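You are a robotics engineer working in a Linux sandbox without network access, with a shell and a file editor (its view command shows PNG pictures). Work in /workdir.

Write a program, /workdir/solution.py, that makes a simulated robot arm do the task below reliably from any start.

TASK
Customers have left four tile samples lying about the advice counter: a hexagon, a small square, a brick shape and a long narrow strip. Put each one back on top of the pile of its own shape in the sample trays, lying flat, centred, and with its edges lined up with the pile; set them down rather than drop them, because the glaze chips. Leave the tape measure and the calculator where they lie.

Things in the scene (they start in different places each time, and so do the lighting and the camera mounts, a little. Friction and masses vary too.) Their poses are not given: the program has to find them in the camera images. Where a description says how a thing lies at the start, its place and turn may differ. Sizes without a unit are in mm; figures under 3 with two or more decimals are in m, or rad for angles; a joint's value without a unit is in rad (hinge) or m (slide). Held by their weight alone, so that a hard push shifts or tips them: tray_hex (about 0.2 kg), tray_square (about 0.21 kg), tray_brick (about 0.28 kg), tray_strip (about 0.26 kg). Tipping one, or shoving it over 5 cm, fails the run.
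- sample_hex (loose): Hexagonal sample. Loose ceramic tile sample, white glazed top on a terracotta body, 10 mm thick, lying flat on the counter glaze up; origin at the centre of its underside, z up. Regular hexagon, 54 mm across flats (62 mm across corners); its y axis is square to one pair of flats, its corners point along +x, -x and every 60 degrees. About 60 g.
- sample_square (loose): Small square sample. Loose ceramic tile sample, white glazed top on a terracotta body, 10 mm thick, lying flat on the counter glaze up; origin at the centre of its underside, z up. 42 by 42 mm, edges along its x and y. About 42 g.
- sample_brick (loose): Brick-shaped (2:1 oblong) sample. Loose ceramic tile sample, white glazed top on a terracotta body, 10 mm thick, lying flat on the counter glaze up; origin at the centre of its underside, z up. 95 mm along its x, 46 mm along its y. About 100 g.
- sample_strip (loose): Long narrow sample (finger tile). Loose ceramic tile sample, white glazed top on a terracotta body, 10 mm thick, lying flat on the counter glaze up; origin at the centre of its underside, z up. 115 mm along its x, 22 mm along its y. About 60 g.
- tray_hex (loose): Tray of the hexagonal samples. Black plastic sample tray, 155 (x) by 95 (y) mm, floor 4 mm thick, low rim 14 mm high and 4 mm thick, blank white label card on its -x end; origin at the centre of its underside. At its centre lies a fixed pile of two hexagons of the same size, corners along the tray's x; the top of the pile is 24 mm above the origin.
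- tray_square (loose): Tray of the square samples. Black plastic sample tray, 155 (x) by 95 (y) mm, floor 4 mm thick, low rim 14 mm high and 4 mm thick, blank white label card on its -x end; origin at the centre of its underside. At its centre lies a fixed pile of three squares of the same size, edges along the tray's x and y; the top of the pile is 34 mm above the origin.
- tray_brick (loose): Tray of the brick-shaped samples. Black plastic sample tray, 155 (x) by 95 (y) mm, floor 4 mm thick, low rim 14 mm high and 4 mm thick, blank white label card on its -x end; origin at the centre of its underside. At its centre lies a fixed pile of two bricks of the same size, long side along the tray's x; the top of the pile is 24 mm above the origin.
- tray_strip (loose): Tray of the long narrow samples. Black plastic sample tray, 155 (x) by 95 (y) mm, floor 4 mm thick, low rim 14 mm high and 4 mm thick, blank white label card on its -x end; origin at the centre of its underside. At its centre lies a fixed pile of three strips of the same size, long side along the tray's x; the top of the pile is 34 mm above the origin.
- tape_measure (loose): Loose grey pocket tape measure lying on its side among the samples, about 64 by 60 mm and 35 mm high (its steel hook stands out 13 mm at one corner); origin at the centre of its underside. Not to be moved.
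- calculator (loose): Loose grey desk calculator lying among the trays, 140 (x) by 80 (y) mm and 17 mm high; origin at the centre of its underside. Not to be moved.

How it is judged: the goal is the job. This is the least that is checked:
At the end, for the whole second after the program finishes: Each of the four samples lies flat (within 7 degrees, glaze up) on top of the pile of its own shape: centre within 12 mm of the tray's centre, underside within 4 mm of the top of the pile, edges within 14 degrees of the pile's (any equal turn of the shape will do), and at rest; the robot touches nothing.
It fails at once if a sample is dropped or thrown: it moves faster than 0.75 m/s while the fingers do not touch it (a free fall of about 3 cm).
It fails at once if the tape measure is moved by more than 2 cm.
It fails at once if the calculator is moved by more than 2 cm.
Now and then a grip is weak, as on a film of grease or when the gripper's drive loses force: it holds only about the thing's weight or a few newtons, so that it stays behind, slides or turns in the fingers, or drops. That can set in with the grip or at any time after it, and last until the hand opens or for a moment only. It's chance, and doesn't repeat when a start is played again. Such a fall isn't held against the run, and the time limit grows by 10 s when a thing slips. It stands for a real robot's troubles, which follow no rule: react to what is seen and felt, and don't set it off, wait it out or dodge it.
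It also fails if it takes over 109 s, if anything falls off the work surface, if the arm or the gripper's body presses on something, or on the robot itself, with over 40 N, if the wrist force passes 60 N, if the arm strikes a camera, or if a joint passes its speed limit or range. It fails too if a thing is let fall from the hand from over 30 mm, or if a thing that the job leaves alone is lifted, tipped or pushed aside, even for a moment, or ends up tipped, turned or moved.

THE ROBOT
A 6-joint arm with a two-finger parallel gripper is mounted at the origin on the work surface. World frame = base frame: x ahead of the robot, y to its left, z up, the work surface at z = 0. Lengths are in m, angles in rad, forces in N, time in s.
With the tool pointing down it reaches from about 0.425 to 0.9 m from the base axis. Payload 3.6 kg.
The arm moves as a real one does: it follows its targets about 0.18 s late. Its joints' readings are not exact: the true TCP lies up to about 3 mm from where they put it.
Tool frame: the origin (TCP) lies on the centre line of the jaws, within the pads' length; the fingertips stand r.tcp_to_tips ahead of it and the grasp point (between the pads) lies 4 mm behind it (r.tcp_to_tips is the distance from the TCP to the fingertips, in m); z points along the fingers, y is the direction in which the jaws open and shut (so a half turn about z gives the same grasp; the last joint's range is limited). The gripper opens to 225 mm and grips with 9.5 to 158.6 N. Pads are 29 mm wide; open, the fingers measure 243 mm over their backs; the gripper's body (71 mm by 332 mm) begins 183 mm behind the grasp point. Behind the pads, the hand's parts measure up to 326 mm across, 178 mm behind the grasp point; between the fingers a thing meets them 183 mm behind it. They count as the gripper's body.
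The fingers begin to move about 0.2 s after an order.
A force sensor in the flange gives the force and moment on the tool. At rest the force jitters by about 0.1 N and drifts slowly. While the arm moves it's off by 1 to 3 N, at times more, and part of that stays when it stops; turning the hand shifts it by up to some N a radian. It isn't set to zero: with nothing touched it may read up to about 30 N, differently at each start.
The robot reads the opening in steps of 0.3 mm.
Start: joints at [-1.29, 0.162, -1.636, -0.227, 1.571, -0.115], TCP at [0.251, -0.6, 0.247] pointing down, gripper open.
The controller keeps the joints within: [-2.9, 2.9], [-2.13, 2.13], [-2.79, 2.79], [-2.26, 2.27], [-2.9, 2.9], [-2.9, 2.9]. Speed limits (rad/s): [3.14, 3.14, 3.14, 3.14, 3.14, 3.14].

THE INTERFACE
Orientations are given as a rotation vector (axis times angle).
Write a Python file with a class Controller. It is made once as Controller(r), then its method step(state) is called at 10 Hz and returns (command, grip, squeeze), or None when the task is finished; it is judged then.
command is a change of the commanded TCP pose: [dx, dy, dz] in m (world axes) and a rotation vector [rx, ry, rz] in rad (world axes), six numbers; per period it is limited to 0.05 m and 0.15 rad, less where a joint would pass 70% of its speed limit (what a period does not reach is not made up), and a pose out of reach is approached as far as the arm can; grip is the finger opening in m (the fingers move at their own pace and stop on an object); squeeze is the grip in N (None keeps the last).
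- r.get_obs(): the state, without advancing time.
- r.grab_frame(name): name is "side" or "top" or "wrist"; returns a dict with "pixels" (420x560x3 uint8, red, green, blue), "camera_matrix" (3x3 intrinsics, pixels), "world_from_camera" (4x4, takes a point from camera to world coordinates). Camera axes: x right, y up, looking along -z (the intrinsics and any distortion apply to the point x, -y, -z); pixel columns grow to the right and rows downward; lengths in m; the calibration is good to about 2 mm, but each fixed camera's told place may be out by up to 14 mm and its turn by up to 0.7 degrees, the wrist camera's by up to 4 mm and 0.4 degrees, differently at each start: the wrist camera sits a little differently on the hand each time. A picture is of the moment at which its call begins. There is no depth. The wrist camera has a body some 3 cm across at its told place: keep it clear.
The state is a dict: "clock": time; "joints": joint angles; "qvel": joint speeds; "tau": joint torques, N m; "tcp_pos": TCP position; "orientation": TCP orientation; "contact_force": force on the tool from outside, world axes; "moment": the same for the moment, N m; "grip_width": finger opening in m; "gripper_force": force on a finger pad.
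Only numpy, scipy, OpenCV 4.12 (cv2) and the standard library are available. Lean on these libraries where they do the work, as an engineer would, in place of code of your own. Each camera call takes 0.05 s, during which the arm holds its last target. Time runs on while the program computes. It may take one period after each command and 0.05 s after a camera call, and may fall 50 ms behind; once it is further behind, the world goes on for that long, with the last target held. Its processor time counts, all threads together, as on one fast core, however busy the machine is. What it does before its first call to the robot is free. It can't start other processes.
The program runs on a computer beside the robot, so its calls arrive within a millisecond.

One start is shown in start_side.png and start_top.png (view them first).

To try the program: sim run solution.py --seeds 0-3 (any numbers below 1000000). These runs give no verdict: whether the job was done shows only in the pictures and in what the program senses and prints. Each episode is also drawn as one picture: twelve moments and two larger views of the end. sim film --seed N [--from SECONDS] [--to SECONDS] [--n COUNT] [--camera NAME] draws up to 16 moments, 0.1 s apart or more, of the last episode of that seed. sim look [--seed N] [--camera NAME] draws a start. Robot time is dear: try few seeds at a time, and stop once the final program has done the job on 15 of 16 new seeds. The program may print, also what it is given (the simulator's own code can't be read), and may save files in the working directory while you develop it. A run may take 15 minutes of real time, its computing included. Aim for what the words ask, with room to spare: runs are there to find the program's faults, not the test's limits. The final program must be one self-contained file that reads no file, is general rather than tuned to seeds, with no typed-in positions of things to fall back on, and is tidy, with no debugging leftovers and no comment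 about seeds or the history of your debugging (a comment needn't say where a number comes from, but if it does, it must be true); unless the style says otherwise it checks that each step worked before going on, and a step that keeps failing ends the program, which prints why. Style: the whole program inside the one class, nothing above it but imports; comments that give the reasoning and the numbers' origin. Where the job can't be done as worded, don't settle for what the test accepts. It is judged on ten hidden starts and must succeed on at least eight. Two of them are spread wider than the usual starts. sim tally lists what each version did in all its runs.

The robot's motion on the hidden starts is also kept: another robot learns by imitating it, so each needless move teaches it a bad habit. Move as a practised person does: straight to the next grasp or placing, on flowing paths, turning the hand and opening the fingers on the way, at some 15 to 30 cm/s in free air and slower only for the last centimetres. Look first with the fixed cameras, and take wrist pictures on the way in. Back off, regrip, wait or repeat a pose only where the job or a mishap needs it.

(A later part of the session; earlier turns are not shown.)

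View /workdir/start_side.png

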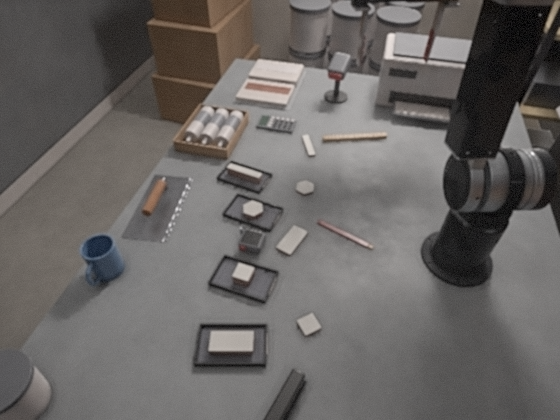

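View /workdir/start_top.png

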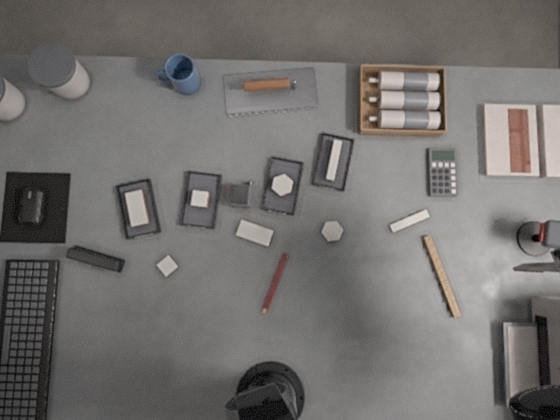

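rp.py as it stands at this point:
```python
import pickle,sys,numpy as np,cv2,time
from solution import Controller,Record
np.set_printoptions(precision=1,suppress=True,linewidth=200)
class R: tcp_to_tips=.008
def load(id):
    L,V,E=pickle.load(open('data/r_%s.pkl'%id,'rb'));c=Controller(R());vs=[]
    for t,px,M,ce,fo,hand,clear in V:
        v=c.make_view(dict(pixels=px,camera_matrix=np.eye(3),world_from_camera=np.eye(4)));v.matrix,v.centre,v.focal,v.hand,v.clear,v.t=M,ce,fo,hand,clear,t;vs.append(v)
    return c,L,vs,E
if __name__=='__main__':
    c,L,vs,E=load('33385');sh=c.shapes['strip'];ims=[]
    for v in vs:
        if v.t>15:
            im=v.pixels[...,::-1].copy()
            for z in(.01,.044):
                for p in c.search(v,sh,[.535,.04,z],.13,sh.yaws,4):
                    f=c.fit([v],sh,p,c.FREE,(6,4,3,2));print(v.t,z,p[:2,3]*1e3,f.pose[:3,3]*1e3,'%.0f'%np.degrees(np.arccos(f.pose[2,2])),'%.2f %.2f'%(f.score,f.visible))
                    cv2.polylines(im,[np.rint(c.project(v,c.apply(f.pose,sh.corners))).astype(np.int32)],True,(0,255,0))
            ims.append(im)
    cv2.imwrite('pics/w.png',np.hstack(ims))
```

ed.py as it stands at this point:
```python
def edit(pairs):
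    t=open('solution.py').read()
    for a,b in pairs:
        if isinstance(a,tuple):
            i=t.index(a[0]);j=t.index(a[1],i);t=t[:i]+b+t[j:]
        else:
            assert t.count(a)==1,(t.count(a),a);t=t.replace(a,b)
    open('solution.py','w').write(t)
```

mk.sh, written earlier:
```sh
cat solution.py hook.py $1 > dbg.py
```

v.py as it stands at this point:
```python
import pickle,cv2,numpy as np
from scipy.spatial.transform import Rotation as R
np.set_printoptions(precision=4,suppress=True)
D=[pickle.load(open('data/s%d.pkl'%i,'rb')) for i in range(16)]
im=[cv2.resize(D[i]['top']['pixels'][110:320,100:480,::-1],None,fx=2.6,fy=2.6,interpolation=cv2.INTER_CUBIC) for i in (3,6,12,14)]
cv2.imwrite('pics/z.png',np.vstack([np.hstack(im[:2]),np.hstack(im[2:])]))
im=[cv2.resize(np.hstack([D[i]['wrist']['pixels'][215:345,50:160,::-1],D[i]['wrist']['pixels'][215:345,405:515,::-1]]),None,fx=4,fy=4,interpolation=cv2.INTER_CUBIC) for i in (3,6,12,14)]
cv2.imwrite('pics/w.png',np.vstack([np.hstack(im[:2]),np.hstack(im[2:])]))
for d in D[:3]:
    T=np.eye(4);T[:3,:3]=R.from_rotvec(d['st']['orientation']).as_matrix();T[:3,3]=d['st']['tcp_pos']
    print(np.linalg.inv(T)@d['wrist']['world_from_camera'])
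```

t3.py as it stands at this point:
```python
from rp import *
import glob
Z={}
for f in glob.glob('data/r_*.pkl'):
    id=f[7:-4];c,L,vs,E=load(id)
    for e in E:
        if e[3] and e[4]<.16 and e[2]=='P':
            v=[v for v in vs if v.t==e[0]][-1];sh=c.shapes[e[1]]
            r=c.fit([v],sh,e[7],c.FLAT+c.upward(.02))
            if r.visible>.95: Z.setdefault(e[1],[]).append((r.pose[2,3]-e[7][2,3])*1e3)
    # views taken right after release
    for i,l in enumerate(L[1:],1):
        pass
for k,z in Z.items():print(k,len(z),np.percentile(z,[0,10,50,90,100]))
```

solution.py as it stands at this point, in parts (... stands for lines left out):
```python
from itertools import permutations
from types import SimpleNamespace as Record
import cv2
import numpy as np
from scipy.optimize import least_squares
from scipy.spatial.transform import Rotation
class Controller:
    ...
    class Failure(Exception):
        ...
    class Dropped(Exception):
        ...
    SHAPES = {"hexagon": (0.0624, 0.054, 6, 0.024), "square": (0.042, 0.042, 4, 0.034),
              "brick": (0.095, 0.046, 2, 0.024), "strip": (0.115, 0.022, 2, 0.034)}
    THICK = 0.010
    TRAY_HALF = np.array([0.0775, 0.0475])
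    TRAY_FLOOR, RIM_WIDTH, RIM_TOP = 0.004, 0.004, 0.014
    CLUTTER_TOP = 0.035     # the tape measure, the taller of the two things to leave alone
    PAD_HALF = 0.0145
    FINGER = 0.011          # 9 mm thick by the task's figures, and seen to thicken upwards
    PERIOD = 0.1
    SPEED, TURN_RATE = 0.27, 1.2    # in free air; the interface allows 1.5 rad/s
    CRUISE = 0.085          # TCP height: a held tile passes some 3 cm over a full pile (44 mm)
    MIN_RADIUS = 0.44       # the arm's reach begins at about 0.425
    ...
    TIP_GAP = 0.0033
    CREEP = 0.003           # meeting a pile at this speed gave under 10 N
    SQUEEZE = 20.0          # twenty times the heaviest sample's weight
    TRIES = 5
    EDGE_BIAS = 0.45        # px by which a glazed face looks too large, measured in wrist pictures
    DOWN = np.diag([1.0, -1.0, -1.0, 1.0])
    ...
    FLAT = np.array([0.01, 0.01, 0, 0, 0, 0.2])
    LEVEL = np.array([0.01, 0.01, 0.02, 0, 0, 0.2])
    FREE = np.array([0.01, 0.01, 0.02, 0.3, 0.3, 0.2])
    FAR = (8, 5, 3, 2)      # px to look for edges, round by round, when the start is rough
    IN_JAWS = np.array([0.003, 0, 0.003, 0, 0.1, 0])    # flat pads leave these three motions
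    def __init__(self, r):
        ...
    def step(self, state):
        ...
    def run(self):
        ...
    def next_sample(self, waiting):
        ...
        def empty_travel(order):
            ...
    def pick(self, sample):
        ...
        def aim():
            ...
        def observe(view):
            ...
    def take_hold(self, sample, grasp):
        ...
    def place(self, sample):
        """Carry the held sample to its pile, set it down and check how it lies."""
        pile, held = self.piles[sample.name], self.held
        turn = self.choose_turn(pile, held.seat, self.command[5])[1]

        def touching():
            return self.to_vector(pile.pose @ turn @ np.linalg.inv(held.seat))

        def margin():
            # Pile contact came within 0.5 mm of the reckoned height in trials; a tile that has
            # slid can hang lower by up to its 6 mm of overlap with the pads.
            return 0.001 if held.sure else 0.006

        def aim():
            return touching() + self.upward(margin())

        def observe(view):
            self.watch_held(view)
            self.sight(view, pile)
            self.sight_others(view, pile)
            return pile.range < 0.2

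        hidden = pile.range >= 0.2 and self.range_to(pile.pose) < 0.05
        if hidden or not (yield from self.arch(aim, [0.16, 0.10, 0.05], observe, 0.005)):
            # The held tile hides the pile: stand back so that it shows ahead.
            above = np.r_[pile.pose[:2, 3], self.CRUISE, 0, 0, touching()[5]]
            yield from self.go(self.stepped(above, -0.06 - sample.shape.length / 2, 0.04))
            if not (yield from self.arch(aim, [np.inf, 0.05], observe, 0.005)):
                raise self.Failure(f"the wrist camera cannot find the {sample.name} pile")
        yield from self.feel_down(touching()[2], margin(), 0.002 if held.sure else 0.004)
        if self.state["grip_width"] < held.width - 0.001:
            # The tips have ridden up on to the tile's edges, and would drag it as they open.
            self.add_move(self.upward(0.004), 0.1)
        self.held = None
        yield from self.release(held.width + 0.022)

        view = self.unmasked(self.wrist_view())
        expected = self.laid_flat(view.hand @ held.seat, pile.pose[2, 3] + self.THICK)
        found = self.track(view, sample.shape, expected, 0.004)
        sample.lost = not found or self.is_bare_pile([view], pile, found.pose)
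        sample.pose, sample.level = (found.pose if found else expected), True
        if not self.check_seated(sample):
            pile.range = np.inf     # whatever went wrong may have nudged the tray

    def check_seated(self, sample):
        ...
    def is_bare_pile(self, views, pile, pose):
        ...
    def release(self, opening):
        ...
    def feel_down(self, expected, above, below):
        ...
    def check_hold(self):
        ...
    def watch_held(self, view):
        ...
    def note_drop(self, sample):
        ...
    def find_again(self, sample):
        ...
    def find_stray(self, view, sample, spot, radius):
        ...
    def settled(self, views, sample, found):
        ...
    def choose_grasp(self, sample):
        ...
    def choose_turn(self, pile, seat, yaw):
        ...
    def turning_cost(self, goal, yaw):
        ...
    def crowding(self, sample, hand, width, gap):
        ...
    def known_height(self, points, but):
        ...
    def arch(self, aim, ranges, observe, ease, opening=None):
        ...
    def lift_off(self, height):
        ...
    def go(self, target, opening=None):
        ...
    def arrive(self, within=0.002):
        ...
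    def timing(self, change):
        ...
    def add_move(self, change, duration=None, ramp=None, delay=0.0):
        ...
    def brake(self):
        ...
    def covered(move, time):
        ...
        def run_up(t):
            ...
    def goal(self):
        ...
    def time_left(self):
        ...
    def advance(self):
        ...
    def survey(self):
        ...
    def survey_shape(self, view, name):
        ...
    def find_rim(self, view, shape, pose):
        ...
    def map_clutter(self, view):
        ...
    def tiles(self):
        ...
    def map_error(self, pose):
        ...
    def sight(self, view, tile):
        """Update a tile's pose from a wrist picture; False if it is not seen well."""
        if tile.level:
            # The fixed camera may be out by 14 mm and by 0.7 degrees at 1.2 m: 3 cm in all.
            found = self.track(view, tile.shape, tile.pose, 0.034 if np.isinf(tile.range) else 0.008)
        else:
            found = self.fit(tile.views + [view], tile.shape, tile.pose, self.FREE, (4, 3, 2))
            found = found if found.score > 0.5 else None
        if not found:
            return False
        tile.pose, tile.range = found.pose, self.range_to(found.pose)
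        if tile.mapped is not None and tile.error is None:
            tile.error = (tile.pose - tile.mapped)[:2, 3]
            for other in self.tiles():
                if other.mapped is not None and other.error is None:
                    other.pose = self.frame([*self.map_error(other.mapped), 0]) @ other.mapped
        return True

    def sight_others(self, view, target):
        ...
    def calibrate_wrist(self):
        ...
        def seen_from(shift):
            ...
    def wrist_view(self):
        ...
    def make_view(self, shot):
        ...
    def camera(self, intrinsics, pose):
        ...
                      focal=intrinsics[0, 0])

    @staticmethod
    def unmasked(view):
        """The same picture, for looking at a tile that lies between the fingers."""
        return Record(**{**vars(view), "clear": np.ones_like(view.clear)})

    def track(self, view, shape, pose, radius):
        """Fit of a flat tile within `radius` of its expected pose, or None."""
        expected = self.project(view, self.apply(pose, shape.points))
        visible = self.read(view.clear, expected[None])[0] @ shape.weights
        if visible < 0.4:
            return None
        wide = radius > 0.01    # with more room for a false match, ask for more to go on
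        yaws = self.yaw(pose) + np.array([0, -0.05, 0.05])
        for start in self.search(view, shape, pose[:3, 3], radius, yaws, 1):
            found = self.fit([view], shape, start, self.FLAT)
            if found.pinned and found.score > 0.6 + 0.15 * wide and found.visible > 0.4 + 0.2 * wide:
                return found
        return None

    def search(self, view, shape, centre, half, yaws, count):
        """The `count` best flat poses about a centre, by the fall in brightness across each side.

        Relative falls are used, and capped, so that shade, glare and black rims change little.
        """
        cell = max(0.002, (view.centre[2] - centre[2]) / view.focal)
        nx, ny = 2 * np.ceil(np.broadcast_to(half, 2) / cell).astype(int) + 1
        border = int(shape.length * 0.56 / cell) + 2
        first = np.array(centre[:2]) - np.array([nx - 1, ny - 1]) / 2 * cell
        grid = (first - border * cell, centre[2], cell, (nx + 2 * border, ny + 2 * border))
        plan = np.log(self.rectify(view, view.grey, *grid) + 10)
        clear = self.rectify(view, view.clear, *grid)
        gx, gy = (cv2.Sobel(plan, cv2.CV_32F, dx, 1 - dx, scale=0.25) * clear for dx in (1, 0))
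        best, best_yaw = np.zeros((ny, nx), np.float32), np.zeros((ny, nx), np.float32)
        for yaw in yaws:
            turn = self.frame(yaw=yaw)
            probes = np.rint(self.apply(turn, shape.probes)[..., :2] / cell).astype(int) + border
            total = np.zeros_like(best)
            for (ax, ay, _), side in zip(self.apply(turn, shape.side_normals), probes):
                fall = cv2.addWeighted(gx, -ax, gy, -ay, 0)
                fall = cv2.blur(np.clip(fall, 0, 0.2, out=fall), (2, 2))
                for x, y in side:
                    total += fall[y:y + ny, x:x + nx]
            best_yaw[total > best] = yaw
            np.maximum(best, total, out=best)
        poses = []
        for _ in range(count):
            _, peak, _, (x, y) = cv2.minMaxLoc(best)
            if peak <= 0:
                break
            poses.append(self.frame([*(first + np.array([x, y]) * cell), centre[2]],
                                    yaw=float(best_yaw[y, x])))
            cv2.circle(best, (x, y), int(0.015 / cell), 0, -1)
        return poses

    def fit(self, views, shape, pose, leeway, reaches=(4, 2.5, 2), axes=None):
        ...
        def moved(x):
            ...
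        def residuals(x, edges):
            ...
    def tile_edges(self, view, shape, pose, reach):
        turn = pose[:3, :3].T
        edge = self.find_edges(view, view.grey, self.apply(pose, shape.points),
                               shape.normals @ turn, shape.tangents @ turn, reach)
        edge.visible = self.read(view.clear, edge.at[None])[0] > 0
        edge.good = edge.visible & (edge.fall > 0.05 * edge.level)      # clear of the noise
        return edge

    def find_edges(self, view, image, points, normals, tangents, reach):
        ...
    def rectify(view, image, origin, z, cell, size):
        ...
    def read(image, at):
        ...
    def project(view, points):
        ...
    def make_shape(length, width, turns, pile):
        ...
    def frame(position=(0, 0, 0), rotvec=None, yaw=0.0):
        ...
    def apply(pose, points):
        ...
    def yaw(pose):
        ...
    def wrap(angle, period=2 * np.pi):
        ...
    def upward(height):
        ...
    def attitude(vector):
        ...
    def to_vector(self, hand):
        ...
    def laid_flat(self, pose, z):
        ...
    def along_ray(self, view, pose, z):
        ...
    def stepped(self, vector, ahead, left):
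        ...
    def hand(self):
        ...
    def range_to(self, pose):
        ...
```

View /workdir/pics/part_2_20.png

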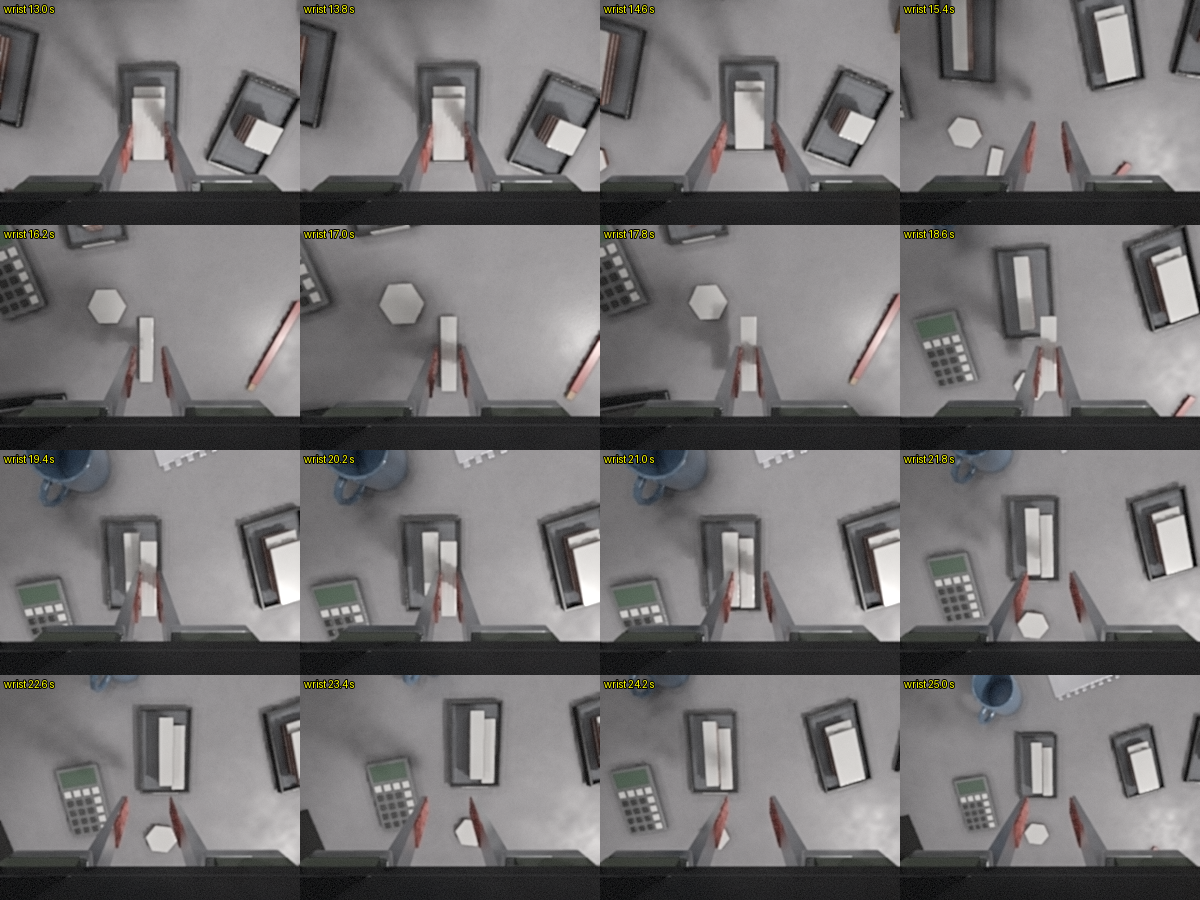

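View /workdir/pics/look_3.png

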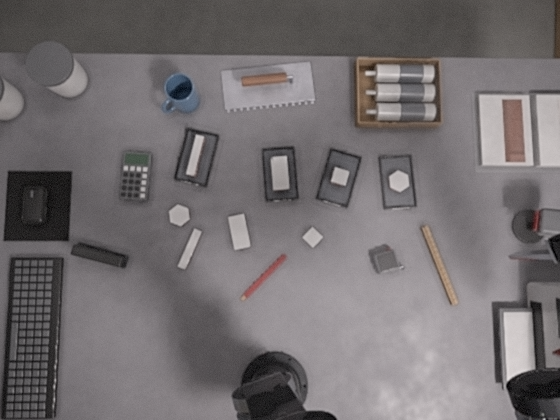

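```bash
cd /workdir; cat > stop.py <<'E'

_B3=Controller
class Controller(_B3):
    def step(s,st):
        if st['clock']>19.2: s.dump();return None
        return super().step(st)
E
sh mk.sh stop.py; sim run dbg.py --seeds 20 | tail -6; python3 an.py 37580 | grep -E "(brick|strip) P"; cat > ov.py <<'E'
from rp import *
c,L,vs,E=load(sys.argv[1]);ims=[]
for e in E:
    if e[1] in sys.argv[2] and e[2]==sys.argv[3]:
        v=[v for v in vs if v.t==e[0]][-1];im=v.pixels[...,::-1].copy();sh=c.shapes[e[1]]
        cv2.polylines(im,[np.rint(c.project(v,c.apply(e[7],sh.corners))).astype(np.int32)],True,(0,255,0) if e[3] else (0,0,255))
        f=c.fit([v],sh,e[7],c.FLAT,())
        cv2.putText(im,'%.1f %s s%.2f v%.2f'%(e[0],e[1],f.score,f.visible),(5,400),0,.8,(0,255,255),2)
        if f.visible>.3: ims.append(im)
ims=ims[:16];ims+=[ims[0]*0]*(-len(ims)%4)
cv2.imwrite('pics/w.png',np.vstack([np.hstack(ims[i:i+4]) for i in range(0,len(ims),4)]))
E
python3 ov.py 37580 brick,strip P
```

View /workdir/pics/w.png

```text
  printed:
    id 37580
    The square lies on its pile, 0.5 mm off centre and 0.5 degrees askew.
    The brick lies on its pile, 0.5 mm off centre and 0.2 degrees askew.
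seed 20 drawn, picture: /workdir/pics/film_40_20.png
1 run
2.56 brick P True range 290 [-25.2  -3.9   0. ] -0.7
2.91 brick P False range 202 [0. 0. 0.] 0.0
5.01 brick P True range 167 [ 4.  -0.6  0. ] 0.9
5.36 brick P True range 149 [ 3.6 -0.6  0. ] 0.2
8.71 brick P True range 80 [2.6 0.5 0. ] -0.0
9.06 strip P False range 269 [0. 0. 0.] 0.0
9.41 strip P False range 252 [0. 0. 0.] 0.0
11.81 brick P True range 143 [-0.4  1.1  0. ] 0.3
11.81 strip P False range 231 [0. 0. 0.] 0.0
12.06 brick P True range 88 [ 1.7 -0.5  0. ] -0.2
12.06 strip P True range 227 [-10.5 -34.3   0. ] 0.1
12.31 brick P False range 40 [0. 0. 0.] 0.0
15.41 strip P True range 168 [-2.1  3.3  0. ] -0.2
18.31 strip P True range 152 [0.5 8.1 0. ] 0.1
18.56 strip P False range 94 [0. 0. 0.] 0.0
18.81 strip P False range 43 [0. 0. 0.] 0.0
```

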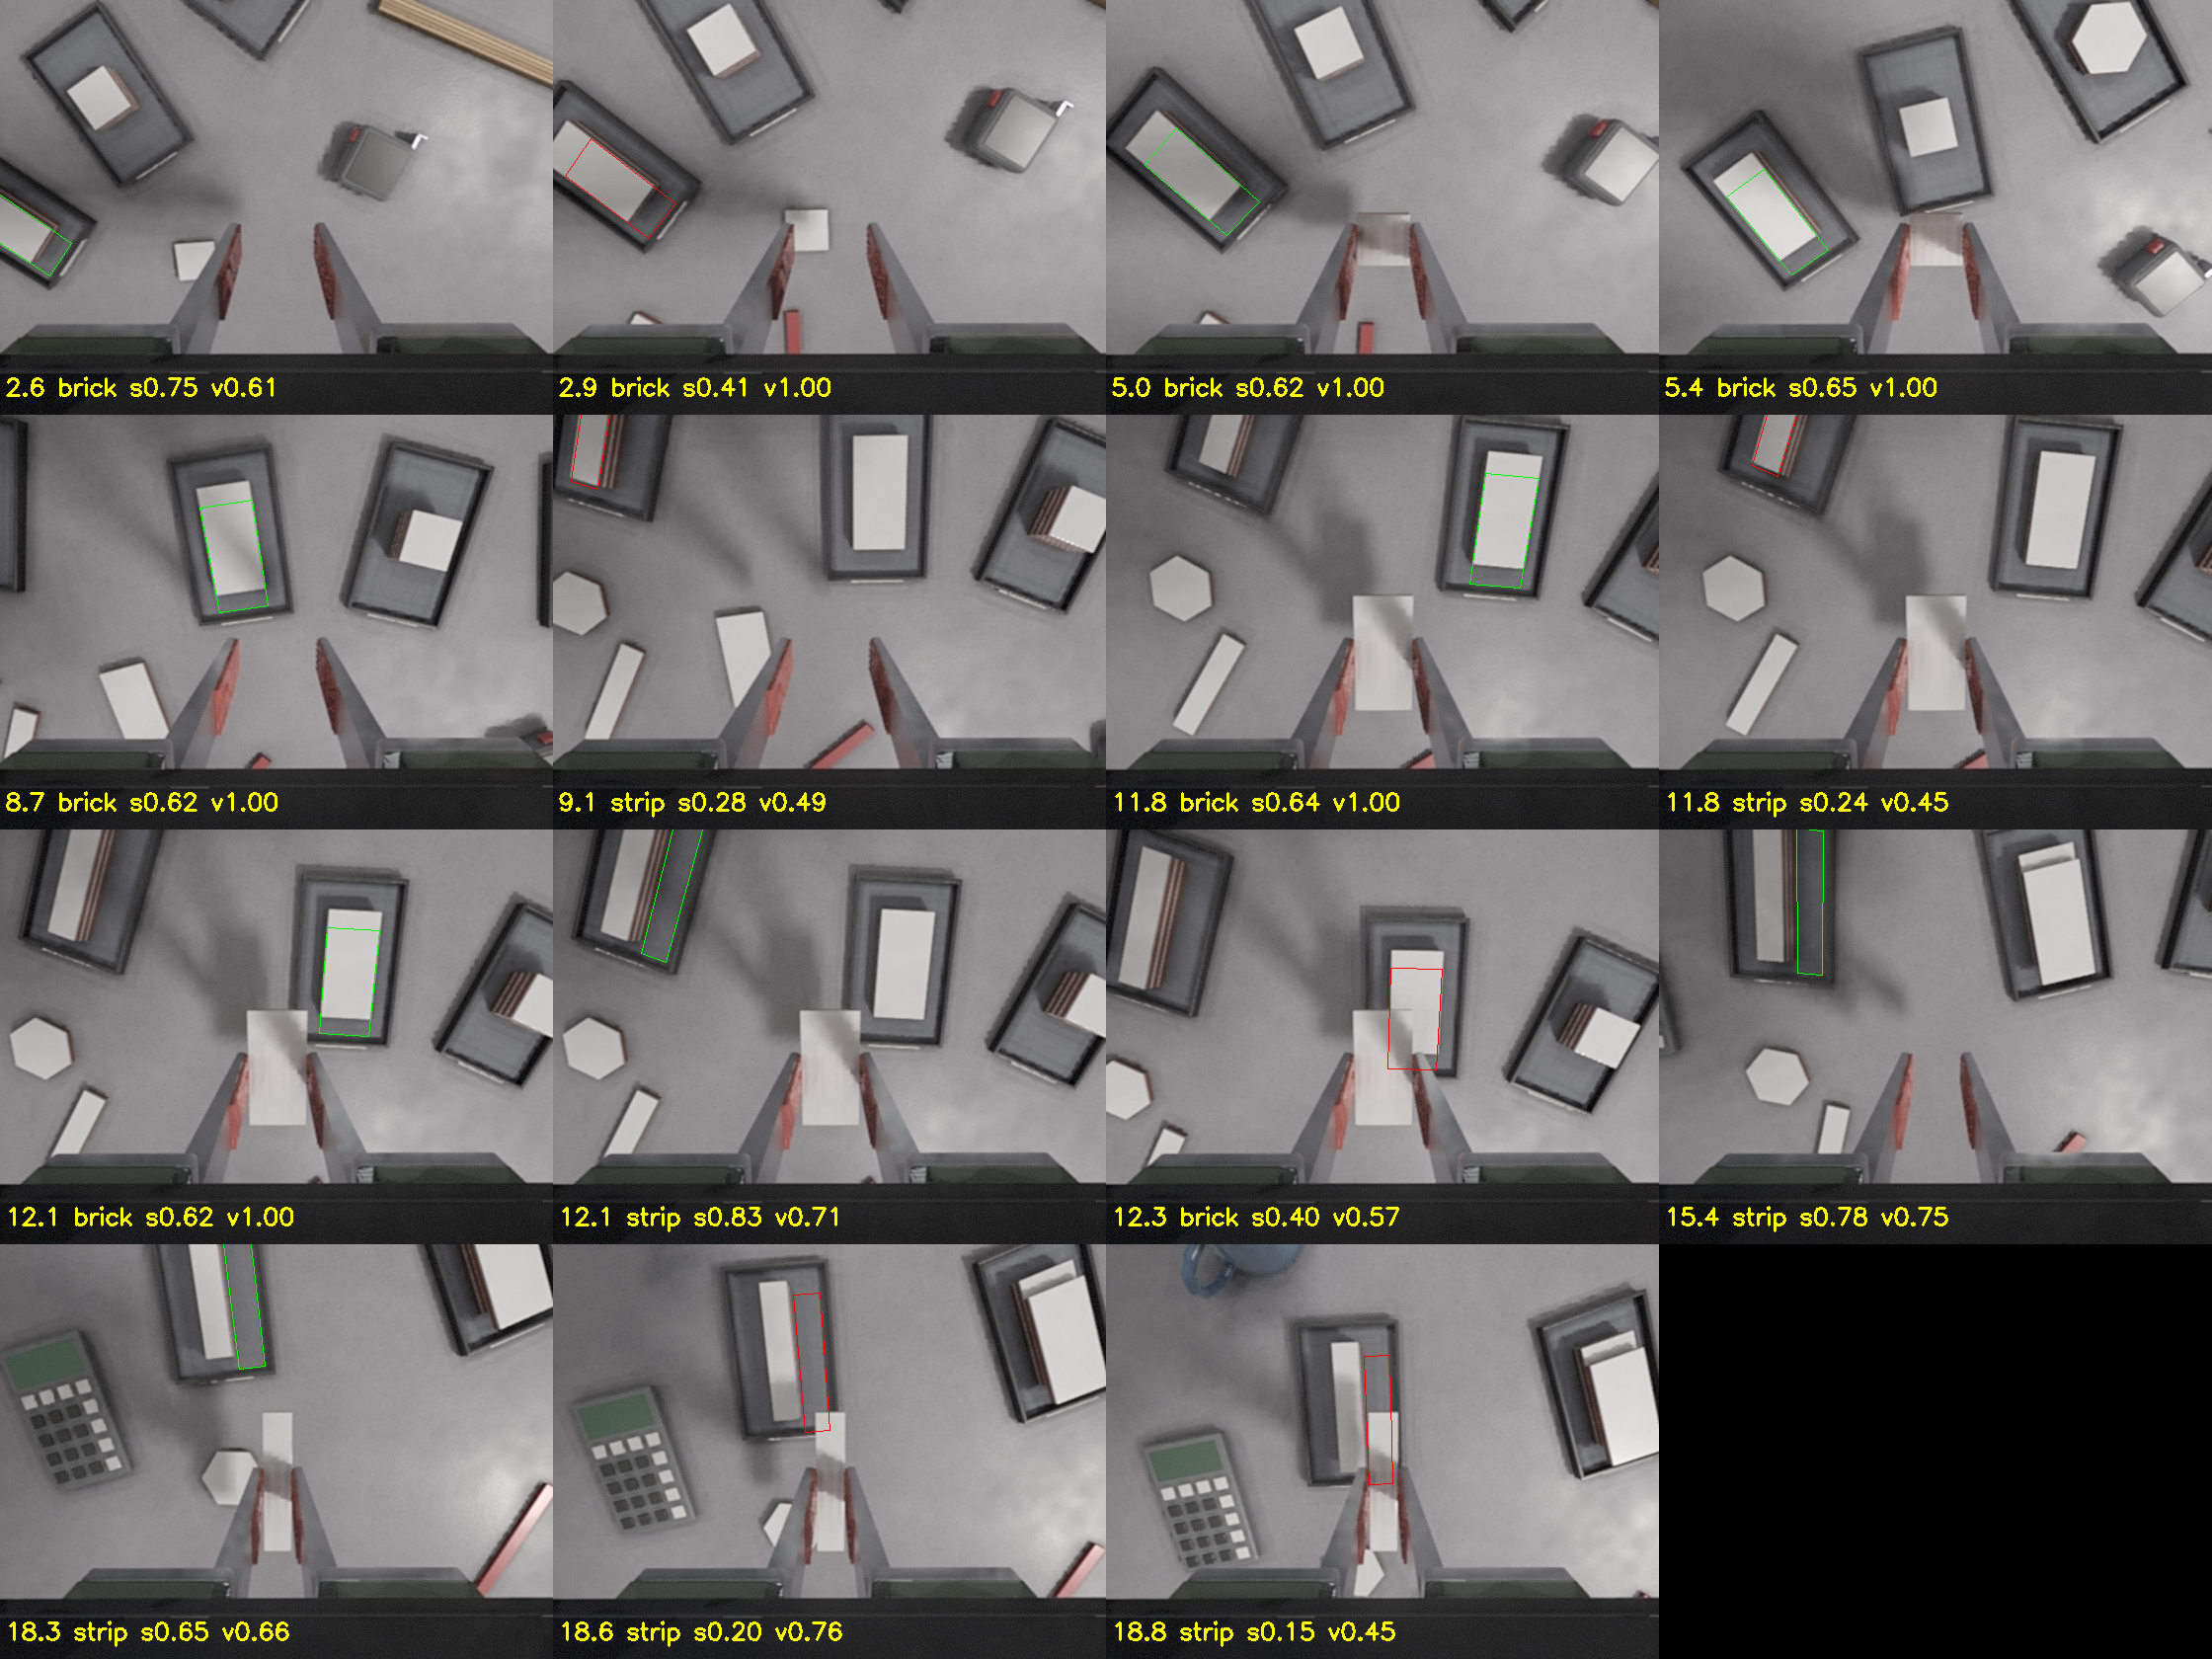

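```bash
cd /workdir; python3 - <<'E'
from ed import edit
edit([
(("""        if tile.level:
            # The fixed camera may""","""        tile.pose, tile.range = found"""),'''        if tile.level:
            found = self.track(view, tile.shape, tile.pose, known=np.isfinite(tile.range))
        else:
            found = self.fit(tile.views + [view], tile.shape, tile.pose, self.FREE)
            found = found if found.score > 0.65 else None
        if not found:
            return False
'''),
(("""    def track(self""","""    def search(self"""),'''    def track(self, view, shape, pose, known):
        """Fit of a flat tile near its expected pose, or None.

        With a side hidden, the rim and floor of a tray can pass for a tile, so only a nearly
        whole outline may establish a pose; a part of it may only trim one that is `known`.
        """
        expected = self.project(view, self.apply(pose, shape.points))
        if self.read(view.clear, expected[None])[0] @ shape.weights < 0.4:
            return None
        # The fixed camera may be out by 14 mm and by 0.7 degrees at 1.2 m: 3 cm in all.
        yaws = self.yaw(pose) + np.array([0, -0.05, 0.05])
        for start in self.search(view, shape, pose[:3, 3], 0.034, yaws, 1):
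            found = self.fit([view], shape, start, self.FLAT)
            if found.visible > 0.8 and found.score > 0.8:
                return found
        if known:
            found = self.fit([view], shape, pose, self.FLAT)
            if found.pinned and found.visible > 0.4 and found.score > 0.8:
                return found
        return None

'''),
("""        Relative falls are used, and capped, so that shade, glare and black rims change little.
""","""        Relative falls are used, and capped, so that shade, glare and black rims change little;
        a bright inside counts too, which sets a tile above the floor of a tray.
"""),
("""            total = np.zeros_like(best)
""","""            total = np.zeros_like(best)
            for x, y in border + (probes[:, ::2] - border).reshape(-1, 2) * 3 // 4:
                total += plan[y:y + ny, x:x + nx]
            total *= 0.2
"""),
("""        edge.good = edge.visible & (edge.fall > 0.05 * edge.level)      # clear of the noise
""","""        # A tile's edge stands clear of the noise and has glaze inside it, if shaded to half.
        edge.good = (edge.visible & (edge.fall > 0.05 * edge.level)
                     & (edge.level > 0.5 * np.percentile(edge.level, 80)))
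"""),
("""        found = self.track(view, sample.shape, expected, 0.004)
""","""        found = self.track(view, sample.shape, expected, known=True)
"""),
])
E
cat > t4.py <<'E'
from rp import *
import glob,collections
rng=np.random.default_rng(0);N=collections.Counter();SC=[];tt=[];bad=[];miss=[]
for f in sorted(glob.glob('data/r_*.pkl')):
    id=f[7:-4]
    if id in('35317','37680','33385','37499','35865','38063'):continue
    c,L,vs,E=load(id)
    for name in c.shapes:
      for kind in'SP':
        ev=[e for e in E if e[1]==name and e[2]==kind];sh=c.shapes[name];tr=[]
        for e in ev:
            v=[v for v in vs if v.t==e[0]][-1];r=c.track(v,sh,e[7],False)
            if r:tr.append((e[4],r.pose))
        if not tr: print('never',id,name,kind,len(ev));continue
        T=min(tr,key=lambda a:a[0])[1]
        for v in vs[1:]:
            if v.t>ev[-1][0] or v.hand is None:continue
            vis=c.read(v.clear,c.project(v,c.apply(T,sh.points))[None])[0]@sh.weights
            if vis<.2:continue
            for k in range(3):
                known=k==2
                P=c.frame([*rng.uniform(-1,1,2)*(.002 if known else .025),0])@T@c.frame(yaw=rng.normal()*.015)
                t=time.process_time();r=c.track(v,sh,P,known);tt.append(time.process_time()-t)
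                err=r and np.linalg.norm((r.pose-T)[:2,3]);rg=np.linalg.norm((v.hand-T)[:2,3])
                o='none' if not r else 'ok' if err<.003+.025*rg else 'BAD'
                N[(known,'full' if vis>.9 else 'part',o)]+=1
                if o=='BAD':bad.append((id,name,kind,v.t,round(err*1e3,1),round(rg,2),round(r.score,2),round(r.visible,2)))
                if vis>.9 and k==0:
                    g=c.fit([v],sh,T,c.FLAT,(6,4,2));SC.append(g.score)
                    if not r: miss.append((id,name,kind,v.t,round(g.score,2),round(rg,2)))
for k in sorted(N):print(k,N[k])
print(np.percentile(SC,[0,1,5,25,50])*100,np.max(tt),np.mean(tt));print(*bad,sep='\n');print('miss',*miss,sep='\n')
E
python3 t4.py; python3 off.py | cut -c1-45
```

```text
never 33906 hexagon S 9
never 33906 strip P 5
never 35751 strip S 3
never 36147 hexagon S 7
never 36480 brick P 4
never 37580 square S 3
(False, 'full', 'none') 5
(False, 'full', 'ok') 561
(False, 'part', 'BAD') 4
(False, 'part', 'none') 488
(False, 'part', 'ok') 70
(True, 'full', 'none') 2
(True, 'full', 'ok') 281
(True, 'part', 'BAD') 2
(True, 'part', 'none') 73
(True, 'part', 'ok') 206
[76.4 83.  88.2 94.6 96.7] 0.01755403000000122 0.0061711644479905394
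('36961', 'strip', 'P', 26.9917, np.float64(11.8), np.float64(0.05), np.float64(0.81), np.float64(0.81))
('36961', 'strip', 'P', 26.9917, np.float64(11.6), np.float64(0.05), np.float64(0.81), np.float64(0.81))
('36961', 'strip', 'P', 26.9917, np.float64(11.6), np.float64(0.05), np.float64(0.81), np.float64(0.81))
('37481', 'brick', 'S', 20.6, np.float64(18.7), np.float64(0.02), np.float64(0.97), np.float64(1.0))
('37481', 'brick', 'S', 20.6, np.float64(18.7), np.float64(0.02), np.float64(0.97), np.float64(1.0))
('37481', 'brick', 'S', 20.6, np.float64(18.7), np.float64(0.02), np.float64(0.97), np.float64(1.0))
miss
('36646', 'strip', 'S', 15.4667, np.float64(0.98), np.float64(0.05))
('36646', 'strip', 'P', 18.1667, np.float64(0.77), np.float64(0.09))
('37580', 'strip', 'P', 18.5583, np.float64(0.76), np.float64(0.11))
0 ['wrist', 'top'] 0.01 0.52 0.013 [-0.4 -1.4
1 ['wrist', 'top'] 0.01 0.50 0.013 [-1.   1.7
2 ['wrist', 'top'] 0.01 0.47 0.013 [ 0.1 -1. 
3 ['wrist', 'top'] 0.01 0.44 0.012 [-2.8 -0.3
4 ['wrist', 'top'] 0.01 0.47 0.012 [-3.1 -1.5
5 ['wrist', 'top'] 0.01 0.51 0.013 [-5.7 -1.6
6 ['wrist', 'top'] 0.01 0.47 0.013 [-2.2 -2.2
7 ['wrist', 'top'] 0.01 0.47 0.012 [-2.2 -0.1
8 ['wrist', 'top'] 0.01 0.43 0.013 [-1.9  0.3
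9 ['wrist', 'top'] 0.01 0.47 0.014 [-3.2 -2.7
10 ['wrist', 'top'] 0.01 0.50 0.013 [-0.6  1.
11 ['wrist', 'top'] 0.01 0.51 0.013 [ 0.5 -3.
12 ['wrist', 'top'] 0.01 0.50 0.013 [-4.4  0.
13 ['wrist', 'top'] 0.01 0.49 0.013 [-3.  -2.
14 ['wrist', 'top'] 0.01 0.46 0.013 [-1.5 -0.
15 ['wrist', 'top'] 0.01 0.45 0.013 [-2.9  3.
```

```bash
cd /workdir; cat > t5.py <<'E'
from rp import *
ims=[]
for id,name,kind,t0 in[('33906','hexagon','S',0),('33906','strip','P',0),('35751','strip','S',0),('36147','hexagon','S',0),('36480','brick','P',0),('37580','square','S',0),('36961','strip','P',26),('36646','strip','S',15.4),('36646','strip','P',18.1),('37580','strip','P',18.5)]:
    c,L,vs,E=load(id);sh=c.shapes[name];ev=[e for e in E if e[1]==name and e[2]==kind and e[0]>t0];T=ev[-1][7];k=0
    for e in (ev if not t0 else ev[:3])[::-1]:
        v=[v for v in vs if v.t==e[0]][-1];s=c.search(v,sh,T[:3,3],.034,c.yaw(T)+np.array([0,-.05,.05]),1)
        if not s:continue
        f=c.fit([v],sh,s[0],c.FLAT)
        if f.visible<.5 or k>2:continue
        k+=1
        im=v.pixels[...,::-1].copy();cv2.drawContours(im,cv2.findContours(v.clear,cv2.RETR_LIST,1)[0],-1,(255,255,0))
        ed=c.tile_edges(v,sh,f.pose,2)
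        for p,g in zip(ed.at,ed.good):cv2.circle(im,tuple(np.rint(p).astype(int)),1,(0,255,0) if g else(0,0,255))
        u=np.clip(ed.at.mean(0).astype(int),100,[460,320]);im=cv2.resize(im[u[1]-100:u[1]+100,u[0]-100:u[0]+100],None,fx=1.6,fy=1.6)
        cv2.putText(im,'%s %.1f r%.0f s%.2f v%.2f'%(id,e[0],e[4]*1e3,f.score,f.visible),(2,310),0,.55,(0,255,255),2);ims.append(im)
ims+=[ims[0]*0]*(-len(ims)%6)
cv2.imwrite('pics/w.png',np.vstack([np.hstack(ims[i:i+6]) for i in range(0,len(ims),6)]))
E
python3 t5.py
```

View /workdir/pics/w.png

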